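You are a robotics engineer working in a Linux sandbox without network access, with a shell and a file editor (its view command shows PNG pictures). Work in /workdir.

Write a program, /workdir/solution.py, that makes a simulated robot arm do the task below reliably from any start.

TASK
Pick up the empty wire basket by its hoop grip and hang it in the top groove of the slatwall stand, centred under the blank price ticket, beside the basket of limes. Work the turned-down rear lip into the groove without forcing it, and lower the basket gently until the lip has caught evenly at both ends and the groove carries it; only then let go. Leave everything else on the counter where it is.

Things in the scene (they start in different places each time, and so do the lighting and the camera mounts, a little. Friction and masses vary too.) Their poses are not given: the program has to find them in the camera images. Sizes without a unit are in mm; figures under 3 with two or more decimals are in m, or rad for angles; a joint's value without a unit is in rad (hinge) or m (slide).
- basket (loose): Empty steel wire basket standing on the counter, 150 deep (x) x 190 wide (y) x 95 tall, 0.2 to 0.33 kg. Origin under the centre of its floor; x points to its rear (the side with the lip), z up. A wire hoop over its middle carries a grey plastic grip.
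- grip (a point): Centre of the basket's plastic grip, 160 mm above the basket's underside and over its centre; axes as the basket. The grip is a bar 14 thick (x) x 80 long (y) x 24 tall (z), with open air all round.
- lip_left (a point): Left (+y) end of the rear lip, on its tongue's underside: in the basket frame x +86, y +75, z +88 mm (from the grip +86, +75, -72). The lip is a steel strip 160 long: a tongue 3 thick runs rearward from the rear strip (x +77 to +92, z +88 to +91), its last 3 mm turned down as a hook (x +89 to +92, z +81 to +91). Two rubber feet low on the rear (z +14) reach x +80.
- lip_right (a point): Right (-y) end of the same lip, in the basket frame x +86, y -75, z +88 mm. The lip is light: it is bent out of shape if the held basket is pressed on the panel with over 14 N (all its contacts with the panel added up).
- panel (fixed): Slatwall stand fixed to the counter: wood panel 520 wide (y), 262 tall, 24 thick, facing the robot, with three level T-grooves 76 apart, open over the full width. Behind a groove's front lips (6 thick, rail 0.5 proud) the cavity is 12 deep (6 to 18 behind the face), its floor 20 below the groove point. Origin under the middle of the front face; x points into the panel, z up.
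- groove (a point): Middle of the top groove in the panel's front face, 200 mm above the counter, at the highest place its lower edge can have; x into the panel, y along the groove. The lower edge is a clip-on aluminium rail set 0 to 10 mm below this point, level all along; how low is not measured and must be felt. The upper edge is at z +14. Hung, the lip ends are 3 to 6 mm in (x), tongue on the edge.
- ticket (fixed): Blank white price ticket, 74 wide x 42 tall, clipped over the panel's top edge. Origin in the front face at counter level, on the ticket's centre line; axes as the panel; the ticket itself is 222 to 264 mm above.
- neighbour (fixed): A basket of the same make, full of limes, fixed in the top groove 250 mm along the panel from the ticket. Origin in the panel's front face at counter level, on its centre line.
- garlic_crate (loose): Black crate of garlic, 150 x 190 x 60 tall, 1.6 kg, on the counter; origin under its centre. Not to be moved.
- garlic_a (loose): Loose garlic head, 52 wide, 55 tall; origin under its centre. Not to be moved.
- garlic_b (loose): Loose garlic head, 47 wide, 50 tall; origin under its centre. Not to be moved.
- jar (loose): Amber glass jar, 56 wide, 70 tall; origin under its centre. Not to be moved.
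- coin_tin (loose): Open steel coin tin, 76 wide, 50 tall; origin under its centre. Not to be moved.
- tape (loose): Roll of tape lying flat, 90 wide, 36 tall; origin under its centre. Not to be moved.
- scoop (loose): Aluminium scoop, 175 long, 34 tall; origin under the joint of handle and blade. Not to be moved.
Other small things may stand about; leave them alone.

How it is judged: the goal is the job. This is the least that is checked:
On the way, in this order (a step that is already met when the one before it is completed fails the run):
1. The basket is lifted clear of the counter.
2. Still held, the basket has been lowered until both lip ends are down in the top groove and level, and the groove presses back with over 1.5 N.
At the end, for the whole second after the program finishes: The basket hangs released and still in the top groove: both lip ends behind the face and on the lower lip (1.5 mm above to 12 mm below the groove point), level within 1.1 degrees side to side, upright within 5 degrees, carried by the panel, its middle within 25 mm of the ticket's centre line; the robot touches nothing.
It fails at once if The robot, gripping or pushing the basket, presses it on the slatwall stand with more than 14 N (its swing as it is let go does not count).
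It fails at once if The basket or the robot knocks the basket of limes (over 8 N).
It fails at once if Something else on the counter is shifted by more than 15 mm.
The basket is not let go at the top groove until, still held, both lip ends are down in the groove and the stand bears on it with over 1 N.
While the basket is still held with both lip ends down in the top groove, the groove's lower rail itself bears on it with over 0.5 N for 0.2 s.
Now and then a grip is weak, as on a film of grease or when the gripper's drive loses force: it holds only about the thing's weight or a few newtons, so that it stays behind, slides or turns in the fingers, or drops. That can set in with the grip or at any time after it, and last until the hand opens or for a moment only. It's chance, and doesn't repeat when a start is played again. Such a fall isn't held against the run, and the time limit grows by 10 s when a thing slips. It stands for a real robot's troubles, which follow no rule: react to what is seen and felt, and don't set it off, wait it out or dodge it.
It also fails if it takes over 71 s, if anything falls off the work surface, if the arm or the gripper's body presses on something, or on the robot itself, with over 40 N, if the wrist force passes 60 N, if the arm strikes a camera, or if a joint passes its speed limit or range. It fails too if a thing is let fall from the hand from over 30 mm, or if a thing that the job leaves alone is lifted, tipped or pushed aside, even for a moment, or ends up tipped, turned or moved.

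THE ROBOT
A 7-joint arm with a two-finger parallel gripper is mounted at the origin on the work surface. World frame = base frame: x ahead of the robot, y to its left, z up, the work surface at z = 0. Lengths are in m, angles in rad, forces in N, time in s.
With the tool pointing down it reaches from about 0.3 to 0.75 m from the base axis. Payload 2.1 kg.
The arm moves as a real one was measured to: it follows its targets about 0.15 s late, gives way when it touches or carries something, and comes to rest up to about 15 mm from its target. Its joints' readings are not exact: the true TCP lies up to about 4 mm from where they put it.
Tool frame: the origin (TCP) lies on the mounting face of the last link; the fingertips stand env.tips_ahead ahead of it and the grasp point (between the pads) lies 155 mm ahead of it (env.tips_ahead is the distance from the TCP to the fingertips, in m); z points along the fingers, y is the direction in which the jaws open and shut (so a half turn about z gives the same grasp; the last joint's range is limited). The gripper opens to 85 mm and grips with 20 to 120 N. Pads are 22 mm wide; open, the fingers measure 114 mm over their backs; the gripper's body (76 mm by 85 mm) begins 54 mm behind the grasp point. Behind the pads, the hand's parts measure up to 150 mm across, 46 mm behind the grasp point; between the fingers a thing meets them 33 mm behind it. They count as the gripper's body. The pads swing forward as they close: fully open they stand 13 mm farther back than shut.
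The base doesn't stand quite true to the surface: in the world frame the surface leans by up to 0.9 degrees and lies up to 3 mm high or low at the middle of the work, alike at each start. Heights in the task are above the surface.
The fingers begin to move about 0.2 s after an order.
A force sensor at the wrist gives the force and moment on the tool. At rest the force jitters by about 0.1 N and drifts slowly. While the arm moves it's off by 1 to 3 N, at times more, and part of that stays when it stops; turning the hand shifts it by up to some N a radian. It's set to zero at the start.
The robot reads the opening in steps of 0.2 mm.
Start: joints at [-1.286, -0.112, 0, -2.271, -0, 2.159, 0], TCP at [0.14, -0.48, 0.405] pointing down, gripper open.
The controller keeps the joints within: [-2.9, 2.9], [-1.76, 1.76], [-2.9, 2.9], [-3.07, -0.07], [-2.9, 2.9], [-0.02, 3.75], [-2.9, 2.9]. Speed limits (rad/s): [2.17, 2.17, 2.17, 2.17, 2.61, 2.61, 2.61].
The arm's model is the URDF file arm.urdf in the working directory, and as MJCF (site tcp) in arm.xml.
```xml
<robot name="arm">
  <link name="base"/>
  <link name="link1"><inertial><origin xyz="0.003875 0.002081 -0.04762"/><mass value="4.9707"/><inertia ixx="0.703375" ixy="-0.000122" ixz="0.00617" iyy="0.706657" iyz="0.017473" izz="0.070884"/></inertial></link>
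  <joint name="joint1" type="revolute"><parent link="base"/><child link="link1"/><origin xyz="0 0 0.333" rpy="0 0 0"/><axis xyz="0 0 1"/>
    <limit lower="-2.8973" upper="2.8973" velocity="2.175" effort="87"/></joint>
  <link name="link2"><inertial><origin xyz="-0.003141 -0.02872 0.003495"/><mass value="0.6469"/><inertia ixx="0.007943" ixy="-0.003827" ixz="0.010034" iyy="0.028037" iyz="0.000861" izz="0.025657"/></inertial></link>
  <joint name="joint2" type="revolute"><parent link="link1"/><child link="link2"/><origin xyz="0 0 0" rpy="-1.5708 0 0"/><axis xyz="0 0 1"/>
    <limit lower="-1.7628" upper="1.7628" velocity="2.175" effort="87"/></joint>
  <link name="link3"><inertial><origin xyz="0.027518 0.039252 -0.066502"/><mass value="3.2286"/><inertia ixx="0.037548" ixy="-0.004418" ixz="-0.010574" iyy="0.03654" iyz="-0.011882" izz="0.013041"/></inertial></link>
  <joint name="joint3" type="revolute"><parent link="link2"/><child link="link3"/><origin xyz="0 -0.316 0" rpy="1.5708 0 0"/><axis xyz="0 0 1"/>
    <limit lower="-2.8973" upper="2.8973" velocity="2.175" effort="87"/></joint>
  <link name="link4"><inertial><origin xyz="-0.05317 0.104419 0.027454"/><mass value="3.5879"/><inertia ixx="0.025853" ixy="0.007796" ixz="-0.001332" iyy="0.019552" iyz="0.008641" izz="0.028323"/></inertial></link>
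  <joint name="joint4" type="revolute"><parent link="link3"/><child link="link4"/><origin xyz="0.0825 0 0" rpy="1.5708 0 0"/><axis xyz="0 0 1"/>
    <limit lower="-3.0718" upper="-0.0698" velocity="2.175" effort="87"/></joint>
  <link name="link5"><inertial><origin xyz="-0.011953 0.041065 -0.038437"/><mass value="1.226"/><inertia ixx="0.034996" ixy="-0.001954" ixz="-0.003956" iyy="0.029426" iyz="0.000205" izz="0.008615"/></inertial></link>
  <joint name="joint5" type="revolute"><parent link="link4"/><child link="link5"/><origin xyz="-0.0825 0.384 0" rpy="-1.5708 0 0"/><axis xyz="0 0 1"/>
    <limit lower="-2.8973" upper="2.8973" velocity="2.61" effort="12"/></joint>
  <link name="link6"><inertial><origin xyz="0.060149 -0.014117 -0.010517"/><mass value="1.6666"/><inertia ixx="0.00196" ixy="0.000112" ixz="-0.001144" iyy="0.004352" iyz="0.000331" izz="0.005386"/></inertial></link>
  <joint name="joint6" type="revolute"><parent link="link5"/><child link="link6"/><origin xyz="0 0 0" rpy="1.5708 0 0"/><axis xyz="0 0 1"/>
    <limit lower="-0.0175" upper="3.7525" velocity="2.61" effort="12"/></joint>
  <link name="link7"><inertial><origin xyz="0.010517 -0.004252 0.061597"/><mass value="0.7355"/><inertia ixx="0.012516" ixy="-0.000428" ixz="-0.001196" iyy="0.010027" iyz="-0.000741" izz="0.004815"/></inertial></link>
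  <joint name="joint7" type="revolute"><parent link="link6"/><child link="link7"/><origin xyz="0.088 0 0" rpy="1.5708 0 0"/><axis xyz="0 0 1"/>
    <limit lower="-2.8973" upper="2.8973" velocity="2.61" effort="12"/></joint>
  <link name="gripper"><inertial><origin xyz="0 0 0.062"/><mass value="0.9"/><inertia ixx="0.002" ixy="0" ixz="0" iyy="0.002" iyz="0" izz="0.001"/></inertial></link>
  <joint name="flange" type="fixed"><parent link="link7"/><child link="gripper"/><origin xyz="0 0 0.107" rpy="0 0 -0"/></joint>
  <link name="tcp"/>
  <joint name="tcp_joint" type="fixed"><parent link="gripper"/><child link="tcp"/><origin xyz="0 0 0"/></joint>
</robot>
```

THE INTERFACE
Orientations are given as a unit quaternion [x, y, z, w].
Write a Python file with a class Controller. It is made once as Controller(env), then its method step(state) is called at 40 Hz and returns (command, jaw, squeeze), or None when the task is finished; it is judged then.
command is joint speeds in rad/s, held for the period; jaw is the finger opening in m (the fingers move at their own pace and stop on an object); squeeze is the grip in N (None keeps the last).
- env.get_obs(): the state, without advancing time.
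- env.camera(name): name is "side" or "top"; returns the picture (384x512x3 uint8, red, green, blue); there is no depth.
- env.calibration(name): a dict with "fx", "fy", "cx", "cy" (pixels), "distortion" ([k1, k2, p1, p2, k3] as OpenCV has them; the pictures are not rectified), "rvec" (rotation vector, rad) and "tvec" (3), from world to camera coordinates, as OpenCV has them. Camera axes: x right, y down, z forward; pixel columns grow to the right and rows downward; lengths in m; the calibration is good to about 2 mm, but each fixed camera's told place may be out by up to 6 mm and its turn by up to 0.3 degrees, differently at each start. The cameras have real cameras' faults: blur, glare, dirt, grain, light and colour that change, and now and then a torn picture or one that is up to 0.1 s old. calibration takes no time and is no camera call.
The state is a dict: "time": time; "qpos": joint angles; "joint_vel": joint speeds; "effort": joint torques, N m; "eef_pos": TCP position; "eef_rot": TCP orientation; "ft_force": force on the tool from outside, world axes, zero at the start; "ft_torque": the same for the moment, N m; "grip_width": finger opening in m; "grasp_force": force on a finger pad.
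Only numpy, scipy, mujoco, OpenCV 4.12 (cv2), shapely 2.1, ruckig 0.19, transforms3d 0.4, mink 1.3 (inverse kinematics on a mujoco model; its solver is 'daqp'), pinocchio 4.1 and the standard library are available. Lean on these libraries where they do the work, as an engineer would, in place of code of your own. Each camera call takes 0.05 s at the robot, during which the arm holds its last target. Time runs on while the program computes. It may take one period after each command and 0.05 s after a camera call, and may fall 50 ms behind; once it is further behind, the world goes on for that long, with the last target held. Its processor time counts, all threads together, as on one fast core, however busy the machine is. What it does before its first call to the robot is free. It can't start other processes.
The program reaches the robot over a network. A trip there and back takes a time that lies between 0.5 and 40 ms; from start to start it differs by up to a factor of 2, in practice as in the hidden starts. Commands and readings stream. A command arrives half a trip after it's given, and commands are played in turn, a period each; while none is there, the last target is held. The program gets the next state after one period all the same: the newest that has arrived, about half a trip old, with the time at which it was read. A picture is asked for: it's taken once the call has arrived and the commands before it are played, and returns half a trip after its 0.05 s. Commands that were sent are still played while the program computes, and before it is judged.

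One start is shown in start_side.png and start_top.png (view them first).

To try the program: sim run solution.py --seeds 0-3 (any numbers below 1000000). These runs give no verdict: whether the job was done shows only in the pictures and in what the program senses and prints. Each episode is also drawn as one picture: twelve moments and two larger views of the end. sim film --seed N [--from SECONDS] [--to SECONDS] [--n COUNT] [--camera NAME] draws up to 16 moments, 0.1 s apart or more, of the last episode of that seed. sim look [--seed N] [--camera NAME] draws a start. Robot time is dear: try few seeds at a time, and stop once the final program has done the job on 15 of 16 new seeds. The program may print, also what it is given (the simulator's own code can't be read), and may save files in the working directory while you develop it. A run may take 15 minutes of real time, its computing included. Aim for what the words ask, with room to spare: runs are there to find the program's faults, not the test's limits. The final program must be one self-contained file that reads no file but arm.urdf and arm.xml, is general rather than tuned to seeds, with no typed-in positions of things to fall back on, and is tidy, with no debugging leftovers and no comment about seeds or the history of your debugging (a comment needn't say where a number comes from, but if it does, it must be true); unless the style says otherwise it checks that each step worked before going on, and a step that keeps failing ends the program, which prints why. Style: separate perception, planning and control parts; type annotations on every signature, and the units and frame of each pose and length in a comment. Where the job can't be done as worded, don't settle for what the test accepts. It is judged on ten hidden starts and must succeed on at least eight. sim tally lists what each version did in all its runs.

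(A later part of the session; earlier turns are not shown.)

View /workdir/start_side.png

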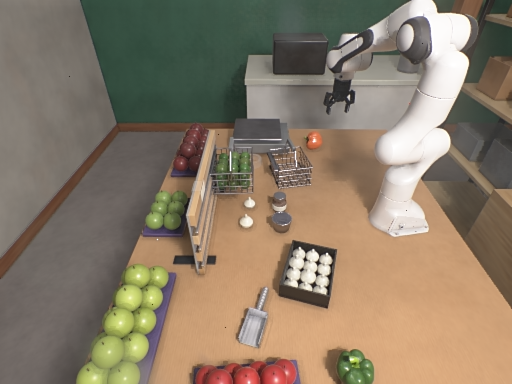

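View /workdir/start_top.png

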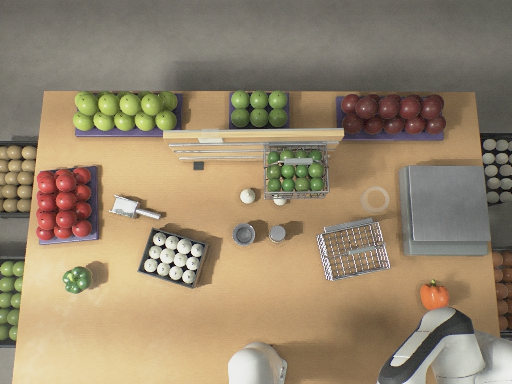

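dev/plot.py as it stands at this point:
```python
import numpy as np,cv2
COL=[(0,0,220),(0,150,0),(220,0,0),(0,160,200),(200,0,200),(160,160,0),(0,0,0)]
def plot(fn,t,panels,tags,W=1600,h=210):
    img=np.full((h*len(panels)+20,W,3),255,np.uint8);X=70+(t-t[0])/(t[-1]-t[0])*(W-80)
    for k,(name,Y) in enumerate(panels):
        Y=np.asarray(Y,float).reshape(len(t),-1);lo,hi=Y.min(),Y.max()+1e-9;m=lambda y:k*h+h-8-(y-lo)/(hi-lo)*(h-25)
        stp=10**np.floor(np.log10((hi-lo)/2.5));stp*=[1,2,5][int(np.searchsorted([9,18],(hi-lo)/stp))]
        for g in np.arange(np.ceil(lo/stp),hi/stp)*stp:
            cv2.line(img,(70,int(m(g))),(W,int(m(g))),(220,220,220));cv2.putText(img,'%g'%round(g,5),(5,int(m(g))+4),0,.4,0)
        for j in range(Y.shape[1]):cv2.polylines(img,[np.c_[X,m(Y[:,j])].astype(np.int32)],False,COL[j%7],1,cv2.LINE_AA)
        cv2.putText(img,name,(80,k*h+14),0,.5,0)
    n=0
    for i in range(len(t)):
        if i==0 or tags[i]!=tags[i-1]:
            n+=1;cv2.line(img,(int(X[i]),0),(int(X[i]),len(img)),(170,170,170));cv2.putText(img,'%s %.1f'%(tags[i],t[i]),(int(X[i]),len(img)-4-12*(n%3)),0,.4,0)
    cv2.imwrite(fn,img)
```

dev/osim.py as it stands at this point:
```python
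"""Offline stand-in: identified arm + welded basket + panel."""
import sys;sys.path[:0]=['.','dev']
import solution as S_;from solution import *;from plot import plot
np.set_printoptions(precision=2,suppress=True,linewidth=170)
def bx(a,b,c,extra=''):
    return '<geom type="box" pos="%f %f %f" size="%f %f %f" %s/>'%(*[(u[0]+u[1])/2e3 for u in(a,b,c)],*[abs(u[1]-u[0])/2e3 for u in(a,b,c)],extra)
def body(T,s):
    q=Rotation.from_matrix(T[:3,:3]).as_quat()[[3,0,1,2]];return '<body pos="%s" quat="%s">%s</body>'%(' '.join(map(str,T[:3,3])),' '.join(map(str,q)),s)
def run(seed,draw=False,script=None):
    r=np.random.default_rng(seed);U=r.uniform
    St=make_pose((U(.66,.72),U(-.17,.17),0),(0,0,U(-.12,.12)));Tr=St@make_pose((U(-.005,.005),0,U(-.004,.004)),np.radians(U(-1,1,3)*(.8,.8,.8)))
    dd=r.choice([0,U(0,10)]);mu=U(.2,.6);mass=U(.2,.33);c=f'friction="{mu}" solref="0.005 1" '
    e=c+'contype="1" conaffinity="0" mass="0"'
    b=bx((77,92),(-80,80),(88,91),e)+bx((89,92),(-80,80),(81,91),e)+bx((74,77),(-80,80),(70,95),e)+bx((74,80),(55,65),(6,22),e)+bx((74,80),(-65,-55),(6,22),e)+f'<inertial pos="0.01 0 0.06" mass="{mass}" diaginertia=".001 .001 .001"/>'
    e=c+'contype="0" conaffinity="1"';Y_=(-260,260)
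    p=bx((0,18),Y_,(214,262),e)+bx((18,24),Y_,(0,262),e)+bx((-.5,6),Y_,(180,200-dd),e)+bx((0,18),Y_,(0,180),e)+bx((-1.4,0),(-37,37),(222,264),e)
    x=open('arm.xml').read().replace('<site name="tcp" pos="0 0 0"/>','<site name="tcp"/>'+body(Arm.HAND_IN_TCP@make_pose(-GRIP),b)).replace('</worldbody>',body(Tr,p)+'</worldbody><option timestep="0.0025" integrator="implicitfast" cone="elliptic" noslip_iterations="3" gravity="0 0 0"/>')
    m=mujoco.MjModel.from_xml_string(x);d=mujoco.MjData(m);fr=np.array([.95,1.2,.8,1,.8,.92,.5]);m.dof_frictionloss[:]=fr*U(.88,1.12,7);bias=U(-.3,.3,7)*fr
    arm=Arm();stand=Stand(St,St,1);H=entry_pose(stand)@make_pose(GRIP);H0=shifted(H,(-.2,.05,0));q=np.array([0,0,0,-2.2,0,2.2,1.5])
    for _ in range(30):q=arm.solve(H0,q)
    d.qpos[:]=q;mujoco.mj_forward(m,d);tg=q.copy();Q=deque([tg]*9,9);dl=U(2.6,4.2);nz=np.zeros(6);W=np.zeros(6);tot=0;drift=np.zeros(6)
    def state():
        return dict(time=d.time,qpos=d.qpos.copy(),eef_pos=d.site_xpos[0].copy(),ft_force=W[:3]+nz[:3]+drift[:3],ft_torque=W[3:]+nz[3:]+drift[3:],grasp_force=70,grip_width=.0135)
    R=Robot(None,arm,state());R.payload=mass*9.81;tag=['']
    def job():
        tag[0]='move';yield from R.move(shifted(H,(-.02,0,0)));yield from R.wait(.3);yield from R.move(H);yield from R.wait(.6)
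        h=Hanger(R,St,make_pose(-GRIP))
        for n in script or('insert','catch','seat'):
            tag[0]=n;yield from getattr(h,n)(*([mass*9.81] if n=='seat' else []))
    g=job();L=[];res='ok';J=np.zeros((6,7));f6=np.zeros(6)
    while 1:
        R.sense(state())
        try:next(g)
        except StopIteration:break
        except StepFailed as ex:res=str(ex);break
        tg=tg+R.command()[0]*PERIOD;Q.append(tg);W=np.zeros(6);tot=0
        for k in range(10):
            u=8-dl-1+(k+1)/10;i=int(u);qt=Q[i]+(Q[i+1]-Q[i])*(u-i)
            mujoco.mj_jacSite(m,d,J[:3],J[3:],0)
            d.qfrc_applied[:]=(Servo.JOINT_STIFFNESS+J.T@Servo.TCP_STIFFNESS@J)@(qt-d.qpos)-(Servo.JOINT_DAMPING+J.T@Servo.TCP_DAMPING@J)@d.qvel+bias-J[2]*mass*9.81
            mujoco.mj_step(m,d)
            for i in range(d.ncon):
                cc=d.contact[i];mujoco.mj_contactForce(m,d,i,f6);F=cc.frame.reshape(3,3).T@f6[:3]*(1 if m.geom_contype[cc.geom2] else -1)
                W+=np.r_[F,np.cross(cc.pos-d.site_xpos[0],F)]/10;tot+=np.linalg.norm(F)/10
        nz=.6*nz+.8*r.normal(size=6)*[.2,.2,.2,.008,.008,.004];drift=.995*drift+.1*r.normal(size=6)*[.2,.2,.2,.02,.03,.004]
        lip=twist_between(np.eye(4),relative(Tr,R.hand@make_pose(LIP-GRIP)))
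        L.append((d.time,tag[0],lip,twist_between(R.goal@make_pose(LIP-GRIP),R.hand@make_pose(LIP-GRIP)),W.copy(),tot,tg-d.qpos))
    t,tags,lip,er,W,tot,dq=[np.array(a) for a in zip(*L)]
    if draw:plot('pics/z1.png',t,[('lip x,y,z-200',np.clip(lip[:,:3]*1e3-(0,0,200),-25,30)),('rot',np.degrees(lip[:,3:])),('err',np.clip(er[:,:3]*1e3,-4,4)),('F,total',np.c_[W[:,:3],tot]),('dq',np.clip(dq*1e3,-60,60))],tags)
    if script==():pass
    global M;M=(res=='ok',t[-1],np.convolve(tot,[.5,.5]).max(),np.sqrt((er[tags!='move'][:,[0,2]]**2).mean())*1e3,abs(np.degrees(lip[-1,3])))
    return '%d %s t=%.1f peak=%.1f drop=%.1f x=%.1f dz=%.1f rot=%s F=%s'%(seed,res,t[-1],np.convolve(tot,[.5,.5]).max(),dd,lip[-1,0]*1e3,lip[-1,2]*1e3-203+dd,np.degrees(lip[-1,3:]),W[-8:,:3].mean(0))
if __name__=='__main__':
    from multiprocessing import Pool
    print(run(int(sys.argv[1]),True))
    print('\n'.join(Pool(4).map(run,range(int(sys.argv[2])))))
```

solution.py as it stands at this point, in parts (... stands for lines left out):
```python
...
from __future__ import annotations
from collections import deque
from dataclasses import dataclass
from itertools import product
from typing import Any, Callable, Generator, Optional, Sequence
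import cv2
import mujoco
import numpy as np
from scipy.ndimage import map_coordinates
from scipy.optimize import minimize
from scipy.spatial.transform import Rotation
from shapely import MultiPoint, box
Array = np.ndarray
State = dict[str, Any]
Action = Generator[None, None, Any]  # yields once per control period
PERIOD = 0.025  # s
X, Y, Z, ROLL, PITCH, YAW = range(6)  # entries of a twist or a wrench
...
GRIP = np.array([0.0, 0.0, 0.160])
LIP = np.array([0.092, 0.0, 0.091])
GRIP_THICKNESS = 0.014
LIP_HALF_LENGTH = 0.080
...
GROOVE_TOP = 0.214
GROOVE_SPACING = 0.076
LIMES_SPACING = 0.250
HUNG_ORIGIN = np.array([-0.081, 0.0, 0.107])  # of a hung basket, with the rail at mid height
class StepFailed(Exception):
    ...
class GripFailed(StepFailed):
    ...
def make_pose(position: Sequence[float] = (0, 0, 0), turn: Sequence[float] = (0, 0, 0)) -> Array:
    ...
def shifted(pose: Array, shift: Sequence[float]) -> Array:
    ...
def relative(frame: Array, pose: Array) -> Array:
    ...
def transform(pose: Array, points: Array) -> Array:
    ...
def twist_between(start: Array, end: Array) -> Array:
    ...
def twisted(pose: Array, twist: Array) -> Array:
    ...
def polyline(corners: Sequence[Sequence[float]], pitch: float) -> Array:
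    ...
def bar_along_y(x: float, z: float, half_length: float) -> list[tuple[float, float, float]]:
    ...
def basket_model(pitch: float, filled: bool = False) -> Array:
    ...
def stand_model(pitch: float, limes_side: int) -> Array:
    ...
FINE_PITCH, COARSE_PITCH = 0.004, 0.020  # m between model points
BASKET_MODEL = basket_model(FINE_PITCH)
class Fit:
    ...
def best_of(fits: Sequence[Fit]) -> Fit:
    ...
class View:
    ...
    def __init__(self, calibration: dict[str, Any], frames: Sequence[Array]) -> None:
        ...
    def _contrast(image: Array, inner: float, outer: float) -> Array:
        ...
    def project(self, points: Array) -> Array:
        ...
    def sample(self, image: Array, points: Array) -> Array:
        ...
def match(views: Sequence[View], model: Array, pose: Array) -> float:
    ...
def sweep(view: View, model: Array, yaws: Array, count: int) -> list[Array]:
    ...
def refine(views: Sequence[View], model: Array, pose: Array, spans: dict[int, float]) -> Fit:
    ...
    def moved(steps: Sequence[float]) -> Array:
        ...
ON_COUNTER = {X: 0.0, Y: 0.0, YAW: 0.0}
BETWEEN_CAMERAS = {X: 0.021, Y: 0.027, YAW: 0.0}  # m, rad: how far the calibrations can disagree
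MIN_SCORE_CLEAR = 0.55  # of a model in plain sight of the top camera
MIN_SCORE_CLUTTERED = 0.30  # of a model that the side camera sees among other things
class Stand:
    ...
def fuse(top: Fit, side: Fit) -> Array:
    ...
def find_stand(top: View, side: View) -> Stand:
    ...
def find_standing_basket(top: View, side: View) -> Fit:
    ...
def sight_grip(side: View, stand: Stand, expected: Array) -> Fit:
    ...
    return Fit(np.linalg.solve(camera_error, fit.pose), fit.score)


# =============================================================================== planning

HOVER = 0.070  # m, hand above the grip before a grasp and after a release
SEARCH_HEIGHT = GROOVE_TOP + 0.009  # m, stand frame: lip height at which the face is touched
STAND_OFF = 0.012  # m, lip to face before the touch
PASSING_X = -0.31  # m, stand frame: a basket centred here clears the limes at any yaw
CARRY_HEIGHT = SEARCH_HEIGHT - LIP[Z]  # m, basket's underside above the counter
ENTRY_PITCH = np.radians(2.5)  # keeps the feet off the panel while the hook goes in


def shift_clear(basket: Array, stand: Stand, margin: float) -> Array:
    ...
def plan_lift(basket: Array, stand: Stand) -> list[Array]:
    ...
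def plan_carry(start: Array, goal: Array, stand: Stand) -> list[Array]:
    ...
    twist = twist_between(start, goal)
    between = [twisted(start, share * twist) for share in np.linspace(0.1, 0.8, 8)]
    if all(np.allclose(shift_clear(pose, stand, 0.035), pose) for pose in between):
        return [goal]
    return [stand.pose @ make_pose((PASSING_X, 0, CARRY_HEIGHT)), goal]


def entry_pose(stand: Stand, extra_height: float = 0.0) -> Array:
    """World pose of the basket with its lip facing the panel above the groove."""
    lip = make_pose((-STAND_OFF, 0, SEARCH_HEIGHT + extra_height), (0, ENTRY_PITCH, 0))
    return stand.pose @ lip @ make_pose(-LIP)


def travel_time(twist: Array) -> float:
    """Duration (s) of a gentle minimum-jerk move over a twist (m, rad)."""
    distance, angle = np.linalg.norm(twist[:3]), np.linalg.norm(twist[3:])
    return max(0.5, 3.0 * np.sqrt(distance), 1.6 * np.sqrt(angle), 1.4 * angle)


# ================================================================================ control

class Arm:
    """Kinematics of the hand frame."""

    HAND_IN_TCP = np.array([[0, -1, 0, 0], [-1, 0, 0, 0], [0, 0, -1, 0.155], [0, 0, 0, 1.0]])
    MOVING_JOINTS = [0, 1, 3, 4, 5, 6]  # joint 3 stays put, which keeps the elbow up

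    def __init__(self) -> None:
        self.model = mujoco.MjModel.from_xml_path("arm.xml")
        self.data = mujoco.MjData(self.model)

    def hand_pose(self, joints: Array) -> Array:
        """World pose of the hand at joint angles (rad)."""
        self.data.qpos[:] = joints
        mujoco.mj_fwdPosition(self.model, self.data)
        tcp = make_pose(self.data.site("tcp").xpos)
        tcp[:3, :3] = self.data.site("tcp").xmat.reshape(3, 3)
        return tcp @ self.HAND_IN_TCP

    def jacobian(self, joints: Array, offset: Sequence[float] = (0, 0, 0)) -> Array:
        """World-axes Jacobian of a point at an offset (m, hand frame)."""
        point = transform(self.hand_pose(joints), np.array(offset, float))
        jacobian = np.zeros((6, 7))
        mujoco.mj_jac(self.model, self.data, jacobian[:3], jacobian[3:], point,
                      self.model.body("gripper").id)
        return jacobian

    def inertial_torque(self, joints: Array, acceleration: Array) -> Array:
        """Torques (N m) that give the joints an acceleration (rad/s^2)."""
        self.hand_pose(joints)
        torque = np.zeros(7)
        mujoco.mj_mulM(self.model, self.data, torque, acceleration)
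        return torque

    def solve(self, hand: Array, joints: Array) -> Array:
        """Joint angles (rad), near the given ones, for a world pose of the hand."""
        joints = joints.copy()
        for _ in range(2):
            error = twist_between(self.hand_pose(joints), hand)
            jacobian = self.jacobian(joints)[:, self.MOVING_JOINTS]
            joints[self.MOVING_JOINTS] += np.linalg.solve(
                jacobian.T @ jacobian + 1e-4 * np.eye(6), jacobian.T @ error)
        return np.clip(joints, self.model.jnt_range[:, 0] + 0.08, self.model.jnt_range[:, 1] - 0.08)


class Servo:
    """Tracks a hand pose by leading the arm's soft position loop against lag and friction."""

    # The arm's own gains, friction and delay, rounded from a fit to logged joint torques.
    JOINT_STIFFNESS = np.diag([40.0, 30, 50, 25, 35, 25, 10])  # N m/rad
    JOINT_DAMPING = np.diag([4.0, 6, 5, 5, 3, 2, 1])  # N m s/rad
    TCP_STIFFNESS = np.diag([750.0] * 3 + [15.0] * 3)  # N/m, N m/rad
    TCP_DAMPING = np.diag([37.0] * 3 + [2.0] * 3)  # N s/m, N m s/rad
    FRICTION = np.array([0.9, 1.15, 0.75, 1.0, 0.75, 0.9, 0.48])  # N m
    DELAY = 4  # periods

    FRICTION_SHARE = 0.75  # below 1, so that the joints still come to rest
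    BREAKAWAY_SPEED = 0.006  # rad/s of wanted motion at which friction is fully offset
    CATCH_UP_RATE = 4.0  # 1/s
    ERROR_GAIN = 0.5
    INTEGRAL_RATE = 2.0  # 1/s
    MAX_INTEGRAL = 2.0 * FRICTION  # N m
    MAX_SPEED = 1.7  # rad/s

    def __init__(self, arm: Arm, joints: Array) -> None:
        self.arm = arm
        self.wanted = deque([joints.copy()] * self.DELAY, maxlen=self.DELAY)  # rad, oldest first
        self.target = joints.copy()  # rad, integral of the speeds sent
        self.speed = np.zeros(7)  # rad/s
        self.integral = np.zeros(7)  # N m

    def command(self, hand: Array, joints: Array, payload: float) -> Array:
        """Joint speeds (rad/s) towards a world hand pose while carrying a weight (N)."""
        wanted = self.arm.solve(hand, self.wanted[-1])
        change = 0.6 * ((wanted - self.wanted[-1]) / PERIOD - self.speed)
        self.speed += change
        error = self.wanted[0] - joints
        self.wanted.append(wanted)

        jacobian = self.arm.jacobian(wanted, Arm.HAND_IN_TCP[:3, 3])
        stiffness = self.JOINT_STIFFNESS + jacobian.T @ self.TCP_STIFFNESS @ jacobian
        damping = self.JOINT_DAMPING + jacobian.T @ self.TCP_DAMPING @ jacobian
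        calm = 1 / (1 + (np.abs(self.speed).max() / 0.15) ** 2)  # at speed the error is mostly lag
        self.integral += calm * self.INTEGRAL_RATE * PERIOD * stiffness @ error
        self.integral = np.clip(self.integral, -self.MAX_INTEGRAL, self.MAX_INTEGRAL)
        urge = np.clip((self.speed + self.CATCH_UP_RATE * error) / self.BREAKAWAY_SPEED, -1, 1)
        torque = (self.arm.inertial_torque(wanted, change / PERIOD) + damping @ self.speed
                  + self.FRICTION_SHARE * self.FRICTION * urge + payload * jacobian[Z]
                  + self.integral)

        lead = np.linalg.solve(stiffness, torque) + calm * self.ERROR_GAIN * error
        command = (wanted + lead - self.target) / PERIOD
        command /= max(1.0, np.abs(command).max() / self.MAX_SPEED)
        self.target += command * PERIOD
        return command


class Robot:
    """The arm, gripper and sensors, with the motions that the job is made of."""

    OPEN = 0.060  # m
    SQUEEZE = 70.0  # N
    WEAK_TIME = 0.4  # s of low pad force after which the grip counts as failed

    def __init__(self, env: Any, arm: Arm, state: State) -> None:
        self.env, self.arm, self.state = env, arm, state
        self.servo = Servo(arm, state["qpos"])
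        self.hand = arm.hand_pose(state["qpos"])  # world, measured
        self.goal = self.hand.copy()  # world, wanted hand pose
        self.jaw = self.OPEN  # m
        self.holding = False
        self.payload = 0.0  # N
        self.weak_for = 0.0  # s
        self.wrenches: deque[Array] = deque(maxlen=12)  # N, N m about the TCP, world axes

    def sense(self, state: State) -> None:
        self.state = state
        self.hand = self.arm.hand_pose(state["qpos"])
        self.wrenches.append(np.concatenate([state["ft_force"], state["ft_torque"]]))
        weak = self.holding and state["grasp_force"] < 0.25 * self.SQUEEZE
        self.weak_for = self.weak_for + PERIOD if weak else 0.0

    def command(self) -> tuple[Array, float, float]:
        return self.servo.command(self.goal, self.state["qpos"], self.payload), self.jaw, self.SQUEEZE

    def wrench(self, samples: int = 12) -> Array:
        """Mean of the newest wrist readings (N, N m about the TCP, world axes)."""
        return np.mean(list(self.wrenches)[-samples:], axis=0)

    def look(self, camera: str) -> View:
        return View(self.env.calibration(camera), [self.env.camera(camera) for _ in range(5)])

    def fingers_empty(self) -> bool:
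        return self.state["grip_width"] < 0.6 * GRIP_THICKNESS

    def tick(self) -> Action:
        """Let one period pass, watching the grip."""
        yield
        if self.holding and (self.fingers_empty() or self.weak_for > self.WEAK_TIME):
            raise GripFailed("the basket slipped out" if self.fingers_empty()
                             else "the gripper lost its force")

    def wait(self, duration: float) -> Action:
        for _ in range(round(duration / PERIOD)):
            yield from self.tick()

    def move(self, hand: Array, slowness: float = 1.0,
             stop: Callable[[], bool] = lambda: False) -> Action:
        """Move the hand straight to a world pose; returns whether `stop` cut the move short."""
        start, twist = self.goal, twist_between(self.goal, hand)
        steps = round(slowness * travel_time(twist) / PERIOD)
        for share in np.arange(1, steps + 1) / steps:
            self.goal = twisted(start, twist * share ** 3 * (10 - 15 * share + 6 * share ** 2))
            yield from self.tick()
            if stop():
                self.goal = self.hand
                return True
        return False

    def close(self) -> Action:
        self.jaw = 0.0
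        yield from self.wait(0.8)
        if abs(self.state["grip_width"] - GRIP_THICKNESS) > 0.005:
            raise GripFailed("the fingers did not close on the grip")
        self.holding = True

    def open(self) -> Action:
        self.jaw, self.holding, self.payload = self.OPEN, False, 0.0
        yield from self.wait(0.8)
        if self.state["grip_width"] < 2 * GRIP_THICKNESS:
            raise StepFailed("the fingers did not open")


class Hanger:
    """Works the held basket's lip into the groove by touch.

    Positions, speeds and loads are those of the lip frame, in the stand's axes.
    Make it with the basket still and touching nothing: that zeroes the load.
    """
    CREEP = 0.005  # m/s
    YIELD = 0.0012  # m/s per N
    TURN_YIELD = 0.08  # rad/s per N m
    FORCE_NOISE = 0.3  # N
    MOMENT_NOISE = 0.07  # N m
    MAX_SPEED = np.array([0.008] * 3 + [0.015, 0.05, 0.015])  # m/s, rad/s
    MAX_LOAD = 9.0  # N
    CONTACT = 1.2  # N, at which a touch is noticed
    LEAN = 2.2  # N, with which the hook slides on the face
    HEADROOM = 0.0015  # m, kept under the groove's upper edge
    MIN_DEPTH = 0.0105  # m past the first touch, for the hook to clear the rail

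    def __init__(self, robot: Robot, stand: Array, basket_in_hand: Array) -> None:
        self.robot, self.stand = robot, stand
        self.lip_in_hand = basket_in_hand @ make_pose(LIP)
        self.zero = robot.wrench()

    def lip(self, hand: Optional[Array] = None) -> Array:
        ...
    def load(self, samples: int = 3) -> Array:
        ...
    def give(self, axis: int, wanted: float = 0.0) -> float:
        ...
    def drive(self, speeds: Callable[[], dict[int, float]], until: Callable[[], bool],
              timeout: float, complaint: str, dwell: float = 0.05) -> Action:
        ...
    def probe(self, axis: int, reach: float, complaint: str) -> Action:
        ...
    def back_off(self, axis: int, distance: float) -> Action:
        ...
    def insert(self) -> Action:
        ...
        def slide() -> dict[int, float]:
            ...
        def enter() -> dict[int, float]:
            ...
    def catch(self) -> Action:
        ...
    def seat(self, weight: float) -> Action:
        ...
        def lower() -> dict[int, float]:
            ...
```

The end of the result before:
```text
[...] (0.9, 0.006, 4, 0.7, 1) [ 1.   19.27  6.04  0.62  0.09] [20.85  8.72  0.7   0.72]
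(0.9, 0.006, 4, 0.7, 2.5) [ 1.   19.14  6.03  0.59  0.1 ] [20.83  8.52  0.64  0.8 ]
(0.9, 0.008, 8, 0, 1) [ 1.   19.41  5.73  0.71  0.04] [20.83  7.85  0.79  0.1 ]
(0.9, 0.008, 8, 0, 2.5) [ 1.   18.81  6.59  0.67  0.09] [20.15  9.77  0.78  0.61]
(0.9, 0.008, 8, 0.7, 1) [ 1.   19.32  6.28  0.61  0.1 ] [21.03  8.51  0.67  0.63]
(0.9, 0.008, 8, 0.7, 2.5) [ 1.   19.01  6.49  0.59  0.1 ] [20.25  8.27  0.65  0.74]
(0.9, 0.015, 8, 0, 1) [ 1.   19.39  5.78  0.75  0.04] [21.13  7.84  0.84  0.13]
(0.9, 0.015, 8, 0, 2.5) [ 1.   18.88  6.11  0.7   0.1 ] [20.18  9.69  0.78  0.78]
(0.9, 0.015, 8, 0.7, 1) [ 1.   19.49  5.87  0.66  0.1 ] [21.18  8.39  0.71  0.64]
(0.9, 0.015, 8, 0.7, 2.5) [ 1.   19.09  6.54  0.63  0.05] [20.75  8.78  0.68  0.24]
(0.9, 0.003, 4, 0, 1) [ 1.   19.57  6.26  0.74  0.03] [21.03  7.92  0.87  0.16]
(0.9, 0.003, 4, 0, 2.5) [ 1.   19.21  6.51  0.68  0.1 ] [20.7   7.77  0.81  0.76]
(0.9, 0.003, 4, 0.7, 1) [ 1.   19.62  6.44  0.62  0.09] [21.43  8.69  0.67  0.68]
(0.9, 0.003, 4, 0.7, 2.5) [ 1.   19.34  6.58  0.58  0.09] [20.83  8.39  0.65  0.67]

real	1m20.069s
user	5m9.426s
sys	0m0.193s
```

```bash
cd /workdir; python3 - <<'E'
s=open('solution.py').read()
def rep(a,b):
    global s
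    assert a in s,a
    s=s.replace(a,b)
rep("FRICTION_SHARE = 0.75","FRICTION_SHARE = 0.8");rep("BREAKAWAY_SPEED = 0.006","BREAKAWAY_SPEED = 0.008");rep("CATCH_UP_RATE = 4.0","CATCH_UP_RATE = 6.0");rep("INTEGRAL_RATE = 2.0","INTEGRAL_RATE = 1.3")
rep("""    Make it with the basket still and touching nothing: that zeroes the load.
""","""    `zero` is the wrist reading (N, N m, world axes) with the basket held and touching nothing.
""")
rep("basket_in_hand: Array) -> None:","basket_in_hand: Array, zero: Array) -> None:");rep("self.zero = robot.wrench()","self.zero = zero")
rep('''        self.jaw = 0.0
        yield from self.wait(0.8)
        if abs(self.state["grip_width"] - GRIP_THICKNESS) > 0.005:
            raise GripFailed("the fingers did not close on the grip")
        self.holding = True
''','''        """Close on the grip, again if the pads do not press firmly."""
        for _ in range(3):
            self.jaw = 0.0
            yield from self.wait(0.9)
            if abs(self.state["grip_width"] - GRIP_THICKNESS) < 0.005 and self.pads_firm():
                self.holding = True
                return
            missed = self.fingers_empty()
            yield from self.open()
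            if missed:
                break
        raise GripFailed("the fingers did not close on the grip")
''')
rep('''        weak = self.holding and state["grasp_force"] < 0.25 * self.SQUEEZE
        self.weak_for = self.weak_for + PERIOD if weak else 0.0
''','''        self.weak_for = self.weak_for + PERIOD if self.holding and not self.pads_firm() else 0.0
''')
rep('''    def tick(self)''','''    def pads_firm(self) -> bool:
        return self.state["grasp_force"] > 0.25 * self.SQUEEZE

    def tick(self)''')
rep('''        if self.holding and (self.fingers_empty() or self.weak_for > self.WEAK_TIME):
            raise GripFailed("the basket slipped out" if self.fingers_empty()
                             else "the gripper lost its force")
''','''        if self.holding and self.fingers_empty():
            self.holding, self.payload = False, 0.0
            raise GripFailed("the basket slipped out of the fingers")
''')
rep('''    WEAK_TIME = 0.4  # s of low pad force after which the grip counts as failed
''','')
rep('''        self.weak_for = 0.0  # s
''','')
rep('''        self.weak_for = self.weak_for + PERIOD if self.holding and not self.pads_firm() else 0.0
''','')
rep('''def travel_time(''','''def pinched(hand: Array, grip: Array) -> Array:
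    """Pose of the basket in the hand frame, from world poses of hand and grip.

    The pads square the grip up; it stays free only to slide and roll between them.
    """
    twist = twist_between(np.eye(4), relative(hand, grip)) * (0, 1, 1, 1, 0, 0)
    return twisted(np.eye(4), twist) @ make_pose(-GRIP)


def travel_time(''')
rep('''def entry_pose(stand: Stand, extra_height: float = 0.0) -> Array:
    """World pose of the basket with its lip facing the panel above the groove."""
    lip = make_pose((-STAND_OFF, 0,''','''def entry_pose(stand: Stand, gap: float, extra_height: float = 0.0) -> Array:
    """World pose of the basket with its lip a gap (m) off the face, above the groove."""
    lip = make_pose((-gap, 0,''')
rep("STAND_OFF = 0.012","SIGHTING_GAP = 0.030  # m, lip to face while the basket is checked by camera\nSTAND_OFF = 0.009")
s+='''
    def withdraw(self) -> Action:
        """Draw the lip clear of the panel, lifting it while a rail holds it back."""
        def unhook() -> dict[int, float]:
            load = self.load()
            rise = self.CREEP * np.clip((2.5 + load[Z]) / 1.5, -1, 1)
            return {X: -1.4 * self.CREEP * np.clip((2.2 - load[X]) / 2.2, -1, 1),
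                    Z: rise if load[X] > 0.8 else self.give(Z)}

        yield from self.drive(unhook, lambda: self.lip()[X] < -0.015, 10.0,
                              "the lip would not come out of the groove")


class Job:
    """The steps of the job in order, each checked, and what to do when one fails."""

    ATTEMPTS = 4
    WEIGHT_RANGE = (1.2, 5.0)  # N, what the wrist may read for the lifted basket
    MAX_SINK = 0.016  # m, of the grip between the pads
    MAX_ROLL = np.radians(8)  # of the grip between the pads
    BUMP = 7.0  # N, change of wrist force that stops a move

    def __init__(self, robot: Robot) -> None:
        self.robot = robot
        self.parked = robot.hand.copy()  # world hand pose, out of the cameras' way
        self.stand: Optional[Stand] = None
        self.home: Optional[Array] = None  # world pose in which the basket first stood
        self.basket_in_hand = make_pose(-GRIP)
        self.weight = 2.6  # N, until it has been weighed
        self.hanger: Optional[Hanger] = None  # set while the held lip may touch the stand

    def run(self) -> Action:
        for attempt in range(1, self.ATTEMPTS + 1):
            try:
                yield from self.attempt()
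                print("Done: the basket hangs in the top groove.")
                return
            except StepFailed as failure:
                print(f"Attempt {attempt} failed at {self.robot.state['time']:.1f} s: {failure}.")
            try:
                yield from self.recover()
            except StepFailed as failure:
                print(f"Giving up: {failure}.")
                return
        print(f"Giving up after {self.ATTEMPTS} attempts.")

    def attempt(self) -> Action:
        basket = self.locate()
        empty_hand = yield from self.grasp(basket)
        yield from self.lift(empty_hand)
        yield from self.carry(entry_pose(self.stand, SIGHTING_GAP))
        yield from self.hook_in()
        yield from self.hanger.seat(self.weight)
        yield from self.let_go()
        self.check_hung()

    def held_basket(self) -> Array:
        """World pose of the basket in the fingers."""
        return self.robot.hand @ self.basket_in_hand

    def guarded_move(self, hand: Array, slowness: float = 1.0) -> Action:
        """Move the hand to a world pose, failing if something is in the way."""
        before = self.robot.wrench()[:3]
        if (yield from self.robot.move(hand, slowness, lambda: bool(
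                np.linalg.norm(self.robot.wrench(2)[:3] - before) > self.BUMP))):
            raise StepFailed("something was in the way")

    def move_basket(self, basket: Array, slowness: float = 1.0) -> Action:
        """Move the held basket to a world pose."""
        yield from self.guarded_move(basket @ np.linalg.inv(self.basket_in_hand), slowness)

    def locate(self) -> Array:
        """World pose of the basket; the first look also finds the stand."""
        top, side = self.robot.look("top"), self.robot.look("side")
        self.stand = self.stand or find_stand(top, side)
        fit = find_standing_basket(top, side)
        if fit.score < MIN_SCORE_CLEAR:
            raise StepFailed("the basket was not found in the pictures")
        if self.home is None:
            self.home = fit.pose
        return fit.pose

    def grasp(self, basket: Array) -> Action:
        """Take the basket (world pose) by its grip; returns the wrist reading of the empty hand."""
        grip = basket @ make_pose(GRIP)
        yield from self.robot.move(grip @ make_pose((0, 0, HOVER)))
        yield from self.robot.wait(0.2)
        yield from self.guarded_move(grip, 1.4)
        yield from self.robot.wait(0.5)
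        empty_hand = self.robot.wrench()
        yield from self.robot.close()
        self.basket_in_hand = pinched(self.robot.hand, grip)
        return empty_hand

    def lift(self, empty_hand: Array) -> Action:
        """Raise the basket and weigh it against the empty hand's reading (N, N m, world axes)."""
        self.robot.payload = self.weight
        for pose in plan_lift(self.held_basket(), self.stand):
            yield from self.move_basket(pose, 1.3)
        yield from self.robot.wait(0.45)
        weight = empty_hand[Z] - self.robot.wrench()[Z]
        if not self.WEIGHT_RANGE[0] < weight < self.WEIGHT_RANGE[1]:
            raise GripFailed(f"the hand carries {weight:.1f} N, which is not the basket's weight")
        self.weight = self.robot.payload = weight

    def carry(self, goal: Array) -> Action:
        """Take the raised basket to a world pose."""
        for pose in plan_carry(self.held_basket(), goal, self.stand):
            yield from self.move_basket(pose, 1.2)

    def check_hold(self) -> float:
        """See how the basket sits in the fingers; returns how much nearer (m) the face looks."""
        if not self.robot.pads_firm():
            raise GripFailed("the gripper lost its force")
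        expected = self.held_basket() @ make_pose(GRIP)
        seen = sight_grip(self.robot.look("side"), self.stand, expected)
        if seen.score < MIN_SCORE_CLUTTERED:
            raise GripFailed("the basket is not where the hand should hold it")
        slip = twist_between(np.eye(4), relative(expected, seen.pose))
        if abs(slip[Z]) > self.MAX_SINK or abs(slip[ROLL]) > self.MAX_ROLL:
            raise GripFailed("the basket has slid in the fingers")
        return slip[X]

    def hook_in(self) -> Action:
        """Get the hook behind the top rail, with a second try from higher up."""
        for extra_height in (0.0, 0.006):
            yield from self.robot.wait(0.5)
            nearer = self.check_hold()
            yield from self.move_basket(entry_pose(self.stand, STAND_OFF + nearer, extra_height), 1.8)
            yield from self.robot.wait(0.5)
            self.hanger = Hanger(self.robot, self.stand.pose, self.basket_in_hand, self.robot.wrench())
            try:
                yield from self.hanger.insert()
                yield from self.hanger.catch()
                return
            except StepFailed as failure:
                if extra_height or isinstance(failure, GripFailed):
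                    raise
                print(f"Trying the groove again: {failure}.")
            yield from self.leave_stand()

    def leave_stand(self) -> Action:
        yield from self.hanger.withdraw()
        self.hanger = None
        yield from self.move_basket(entry_pose(self.stand, SIGHTING_GAP), 1.5)

    def let_go(self) -> Action:
        self.hanger = None
        yield from self.robot.open()
        yield from self.robot.move(shifted(self.robot.goal, (0, 0, HOVER)), 1.3)
        yield from self.robot.wait(0.3)

    def check_hung(self) -> None:
        expected = self.stand.pose @ make_pose(HUNG_ORIGIN + GRIP)
        seen = sight_grip(self.robot.look("side"), self.stand, expected)
        error = twist_between(expected, seen.pose)
        if seen.score < MIN_SCORE_CLUTTERED or abs(error[Z]) > 0.02:
            raise StepFailed("the basket is not seen hanging")

    def set_down(self) -> Action:
        """Put the held basket back where it stood."""
        if self.hanger:
            yield from self.leave_stand()
        yield from self.carry(shifted(self.home, (0, 0, CARRY_HEIGHT)))
        yield from self.move_basket(shifted(self.home, (0, 0, 0.05)))
        yield from self.robot.wait(0.3)
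        hanging = self.robot.wrench()[Z]
        lowest = shifted(self.home, (0, 0, -0.008)) @ make_pose(GRIP)
        yield from self.robot.move(lowest, 3.5, lambda: self.robot.wrench(2)[Z] > hanging + 2.5)

    def recover(self) -> Action:
        """Free the hand and take it out of the cameras' way."""
        try:
            if self.robot.holding:
                yield from self.set_down()
        except GripFailed as failure:
            print(f"While setting the basket down: {failure}.")
        yield from self.let_go()
        yield from self.robot.move(self.parked)
        yield from self.robot.wait(0.2)


class Controller:
    def __init__(self, env: Any) -> None:
        cv2.setNumThreads(1)
        self.env = env
        self.arm = Arm()
        self.robot: Optional[Robot] = None
        self.job: Optional[Action] = None

    def step(self, state: State) -> Optional[tuple[Array, float, float]]:
        """Joint speeds (rad/s), jaw opening (m) and squeeze (N), or None when finished."""
        if self.robot is None:
            self.robot = Robot(self.env, self.arm, state)
            self.job = Job(self.robot).run()
        self.robot.sense(state)
        try:
            next(self.job)
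        except StopIteration:
            return None
        return self.robot.command()
'''
open('solution.py','w').write(s)
s=open('dev/osim.py').read()
rep("entry_pose(stand)","entry_pose(stand,.012)");rep("Hanger(R,St,make_pose(-GRIP))","Hanger(R,St,make_pose(-GRIP),R.wrench())")
open('dev/osim.py','w').write(s)
E
cat > dev/wrap.py <<'E'

# ---- development logging
import pickle as _pk
np.set_printoptions(precision=1,suppress=True,linewidth=170)
_sg=sight_grip
def sight_grip(side,stand,expected):
    f=_sg(side,stand,expected);print('  sight %.2f'%f.score,twist_between(np.eye(4),relative(expected,f.pose))*([1e3]*3+[57.3]*3));return f
class _Env:
    def __init__(s,e):s.e=e;s.pics=[];s.n=0
    def calibration(s,n):return s.e.calibration(n)
    def camera(s,n):
        im=s.e.camera(n);s.pics.append((s.n,n,im));return im
_C=Controller
class Controller(_C):
    def __init__(s,env):
        super().__init__(_Env(env));s.log=[];s.last='';s.J=None;s.h=None;s.line=''
    def step(s,st):
        s.env.n=len(s.log);out=super().step(st);g=s.job;names=[]
        if g.gi_frame:s.J=g.gi_frame.f_locals['self']
        while g is not None and g.gi_frame:names.append(g.gi_code.co_name);g=g.gi_yieldfrom
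        tag='.'.join([n for n in names if n not in('run','attempt','tick','drive','move','move_basket','guarded_move')][-2:])
        h=s.J.hanger
        if tag!=s.last and s.h and ('probe' in s.last or s.last.endswith(('insert','seat'))):
            if s.last.endswith('seat'):print('  lip t:x,z',s.line,'\n  seated %.1f'%st['time'],s.h.lip()*([1e3]*3+[57.3]*3),s.h.load(8)*([1]*3+[10]*3),'w %.1f'%s.J.weight);s.line=''
            else:s.line+=' | %.1f: %.1f,%.1f'%(st['time'],*(s.h.lip()[[0,2]]*1e3))
        s.h=h;s.last=tag
        s.log.append(dict(st,tag=tag,H=s.robot.hand,T=s.robot.goal,qc=s.robot.servo.target.copy(),load=h.load(1) if h else np.zeros(6),hold=s.robot.holding))
        if out is None:
            k='%.6f'%abs(s.env.calibration('top')['tvec'][0]);weak=[l['time'] for l in s.log if l['hold'] and l['grasp_force']<45]
            print('  log',k,'peak load %.1f'%max(np.linalg.norm(l['load'][:3]) for l in s.log),'weak %.1f-%.1f n=%d'%(weak[0],weak[-1],len(weak)) if weak else '')
            _pk.dump(dict(log=s.log,pics=s.env.pics,cal={n:s.env.calibration(n) for n in('top','side')},stand=vars(s.J.stand) if s.J.stand else None,home=s.J.home),open('data/run_%s.pkl'%k,'wb'))
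        return out
E
cat > dev/go.sh <<'E'
cd /workdir; cat solution.py dev/wrap.py > dev/logged.py; sim run dev/logged.py --seeds $1 | grep -v printed: | sed 's/(forces smoothed.*limit)//'
E
cat > dev/pl.py <<'E'
import sys,pickle;sys.path[:0]=['.','dev']
from solution import *;from plot import plot
D=pickle.load(open(f'data/run_{sys.argv[1]}.pkl','rb'));a,b=map(float,sys.argv[2:4]);L=[l for l in D['log'] if a<=l['time']<=b];g=lambda n:np.array([l[n] for l in L]);S=D['stand']['pose'];R=S[:3,:3]
lip=np.array([twist_between(np.eye(4),relative(S,h@make_pose(LIP-GRIP))) for h in g('H')]);lg=np.array([twist_between(np.eye(4),relative(S,h@make_pose(LIP-GRIP))) for h in g('T')])
plot(sys.argv[4] if len(sys.argv)>4 else 'pics/z1.png',g('time'),[('lip x,y,z-200',np.clip(lip[:,:3]*1e3-(0,0,200),-25,30)),('rot',np.clip(np.degrees(lip[:,3:]),-4,4)),('err',np.clip((lip-lg)[:,:3]*1e3,-5,5)),('F',g('ft_force')@R),('load',g('load')[:,:3]),('M lip',g('load')[:,3:]),('grip',np.c_[g('grip_width')*1e3,g('grasp_force')])],g('tag'),h=190)
E
bash dev/go.sh 0-2
```

```text
seed 0: ran (33.59 s, 1.02 s of it while the program computed)
  peaks : {'wrist_N': 4.79, 'joint_speed': 0.79}
      sight 0.63 [ 0.2 -0.  -0.3  0.2 -0.   0. ]
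      lip t:x,z  | 14.8: -0.6,222.7 | 20.4: 16.2,211.9 | 25.0: 15.2,193.0 | 26.6: 11.7,194.2 
      seated 29.8 [ 12.    1.1 193.4   0.1   0.1  -0.2] [-0.8  1.1  4.1 -0.9  4.8 -0.8] w 3.0
      sight 0.60 [ 1.5  0.  -9.7 -0.3  0.  -0. ]
    Done: the basket hangs in the top groove.
      log 0.002623 peak load 4.5 
seed 1: ran (34.76 s, 1.02 s of it while the program computed)
  peaks : {'wrist_N': 4.79, 'joint_speed': 0.51}
      sight 0.71 [-2.3  0.  -0.4  0.1  0.   0. ]
      lip t:x,z  | 15.4: 0.5,222.7 | 21.9: 18.5,209.4 | 25.9: 17.5,193.5 | 27.6: 13.2,194.8 
      seated 31.0 [ 13.9   0.9 193.6   0.1  -0.   -0.4] [-0.8  0.7  4.5 -0.3  4.  -0.7] w 2.3
      sight 0.67 [ 0.1  0.  -8.5 -0.1  0.  -0. ]
    Done: the basket hangs in the top groove.
      log 0.037662 peak load 4.8 
seed 2: ran (44.03 s, 1.48 s of it while the program computed)
  peaks : {'wrist_N': 5.29, 'joint_speed': 0.8}
    Attempt 1 failed at 7.4 s: the basket slipped out of the fingers.
      sight 0.63 [ 6.2 -0.  -2.7  0.2  0.  -0. ]
      lip t:x,z  | 26.4: -7.8,222.7 | 31.9: 8.7,212.0 | 35.9: 7.5,196.0 | 37.3: 5.1,197.3 
      seated 40.2 [  4.8   1.8 196.8   0.3   0.1  -0.1] [-1.4  2.1  4.1  0.5  4.6 -2.8] w 3.2
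      sight 0.64 [  1.2  -0.  -10.3  -0.4   0.   -0. ]
    Done: the basket hangs in the top groove.
      log 0.010511 peak load 5.1 weak 6.8-7.4 n=24
seed 0 drawn, picture: /workdir/pics/film_17_0.png
seed 1 drawn, picture: /workdir/pics/film_17_1.png
seed 2 drawn, picture: /workdir/pics/film_17_2.png
3 run
```

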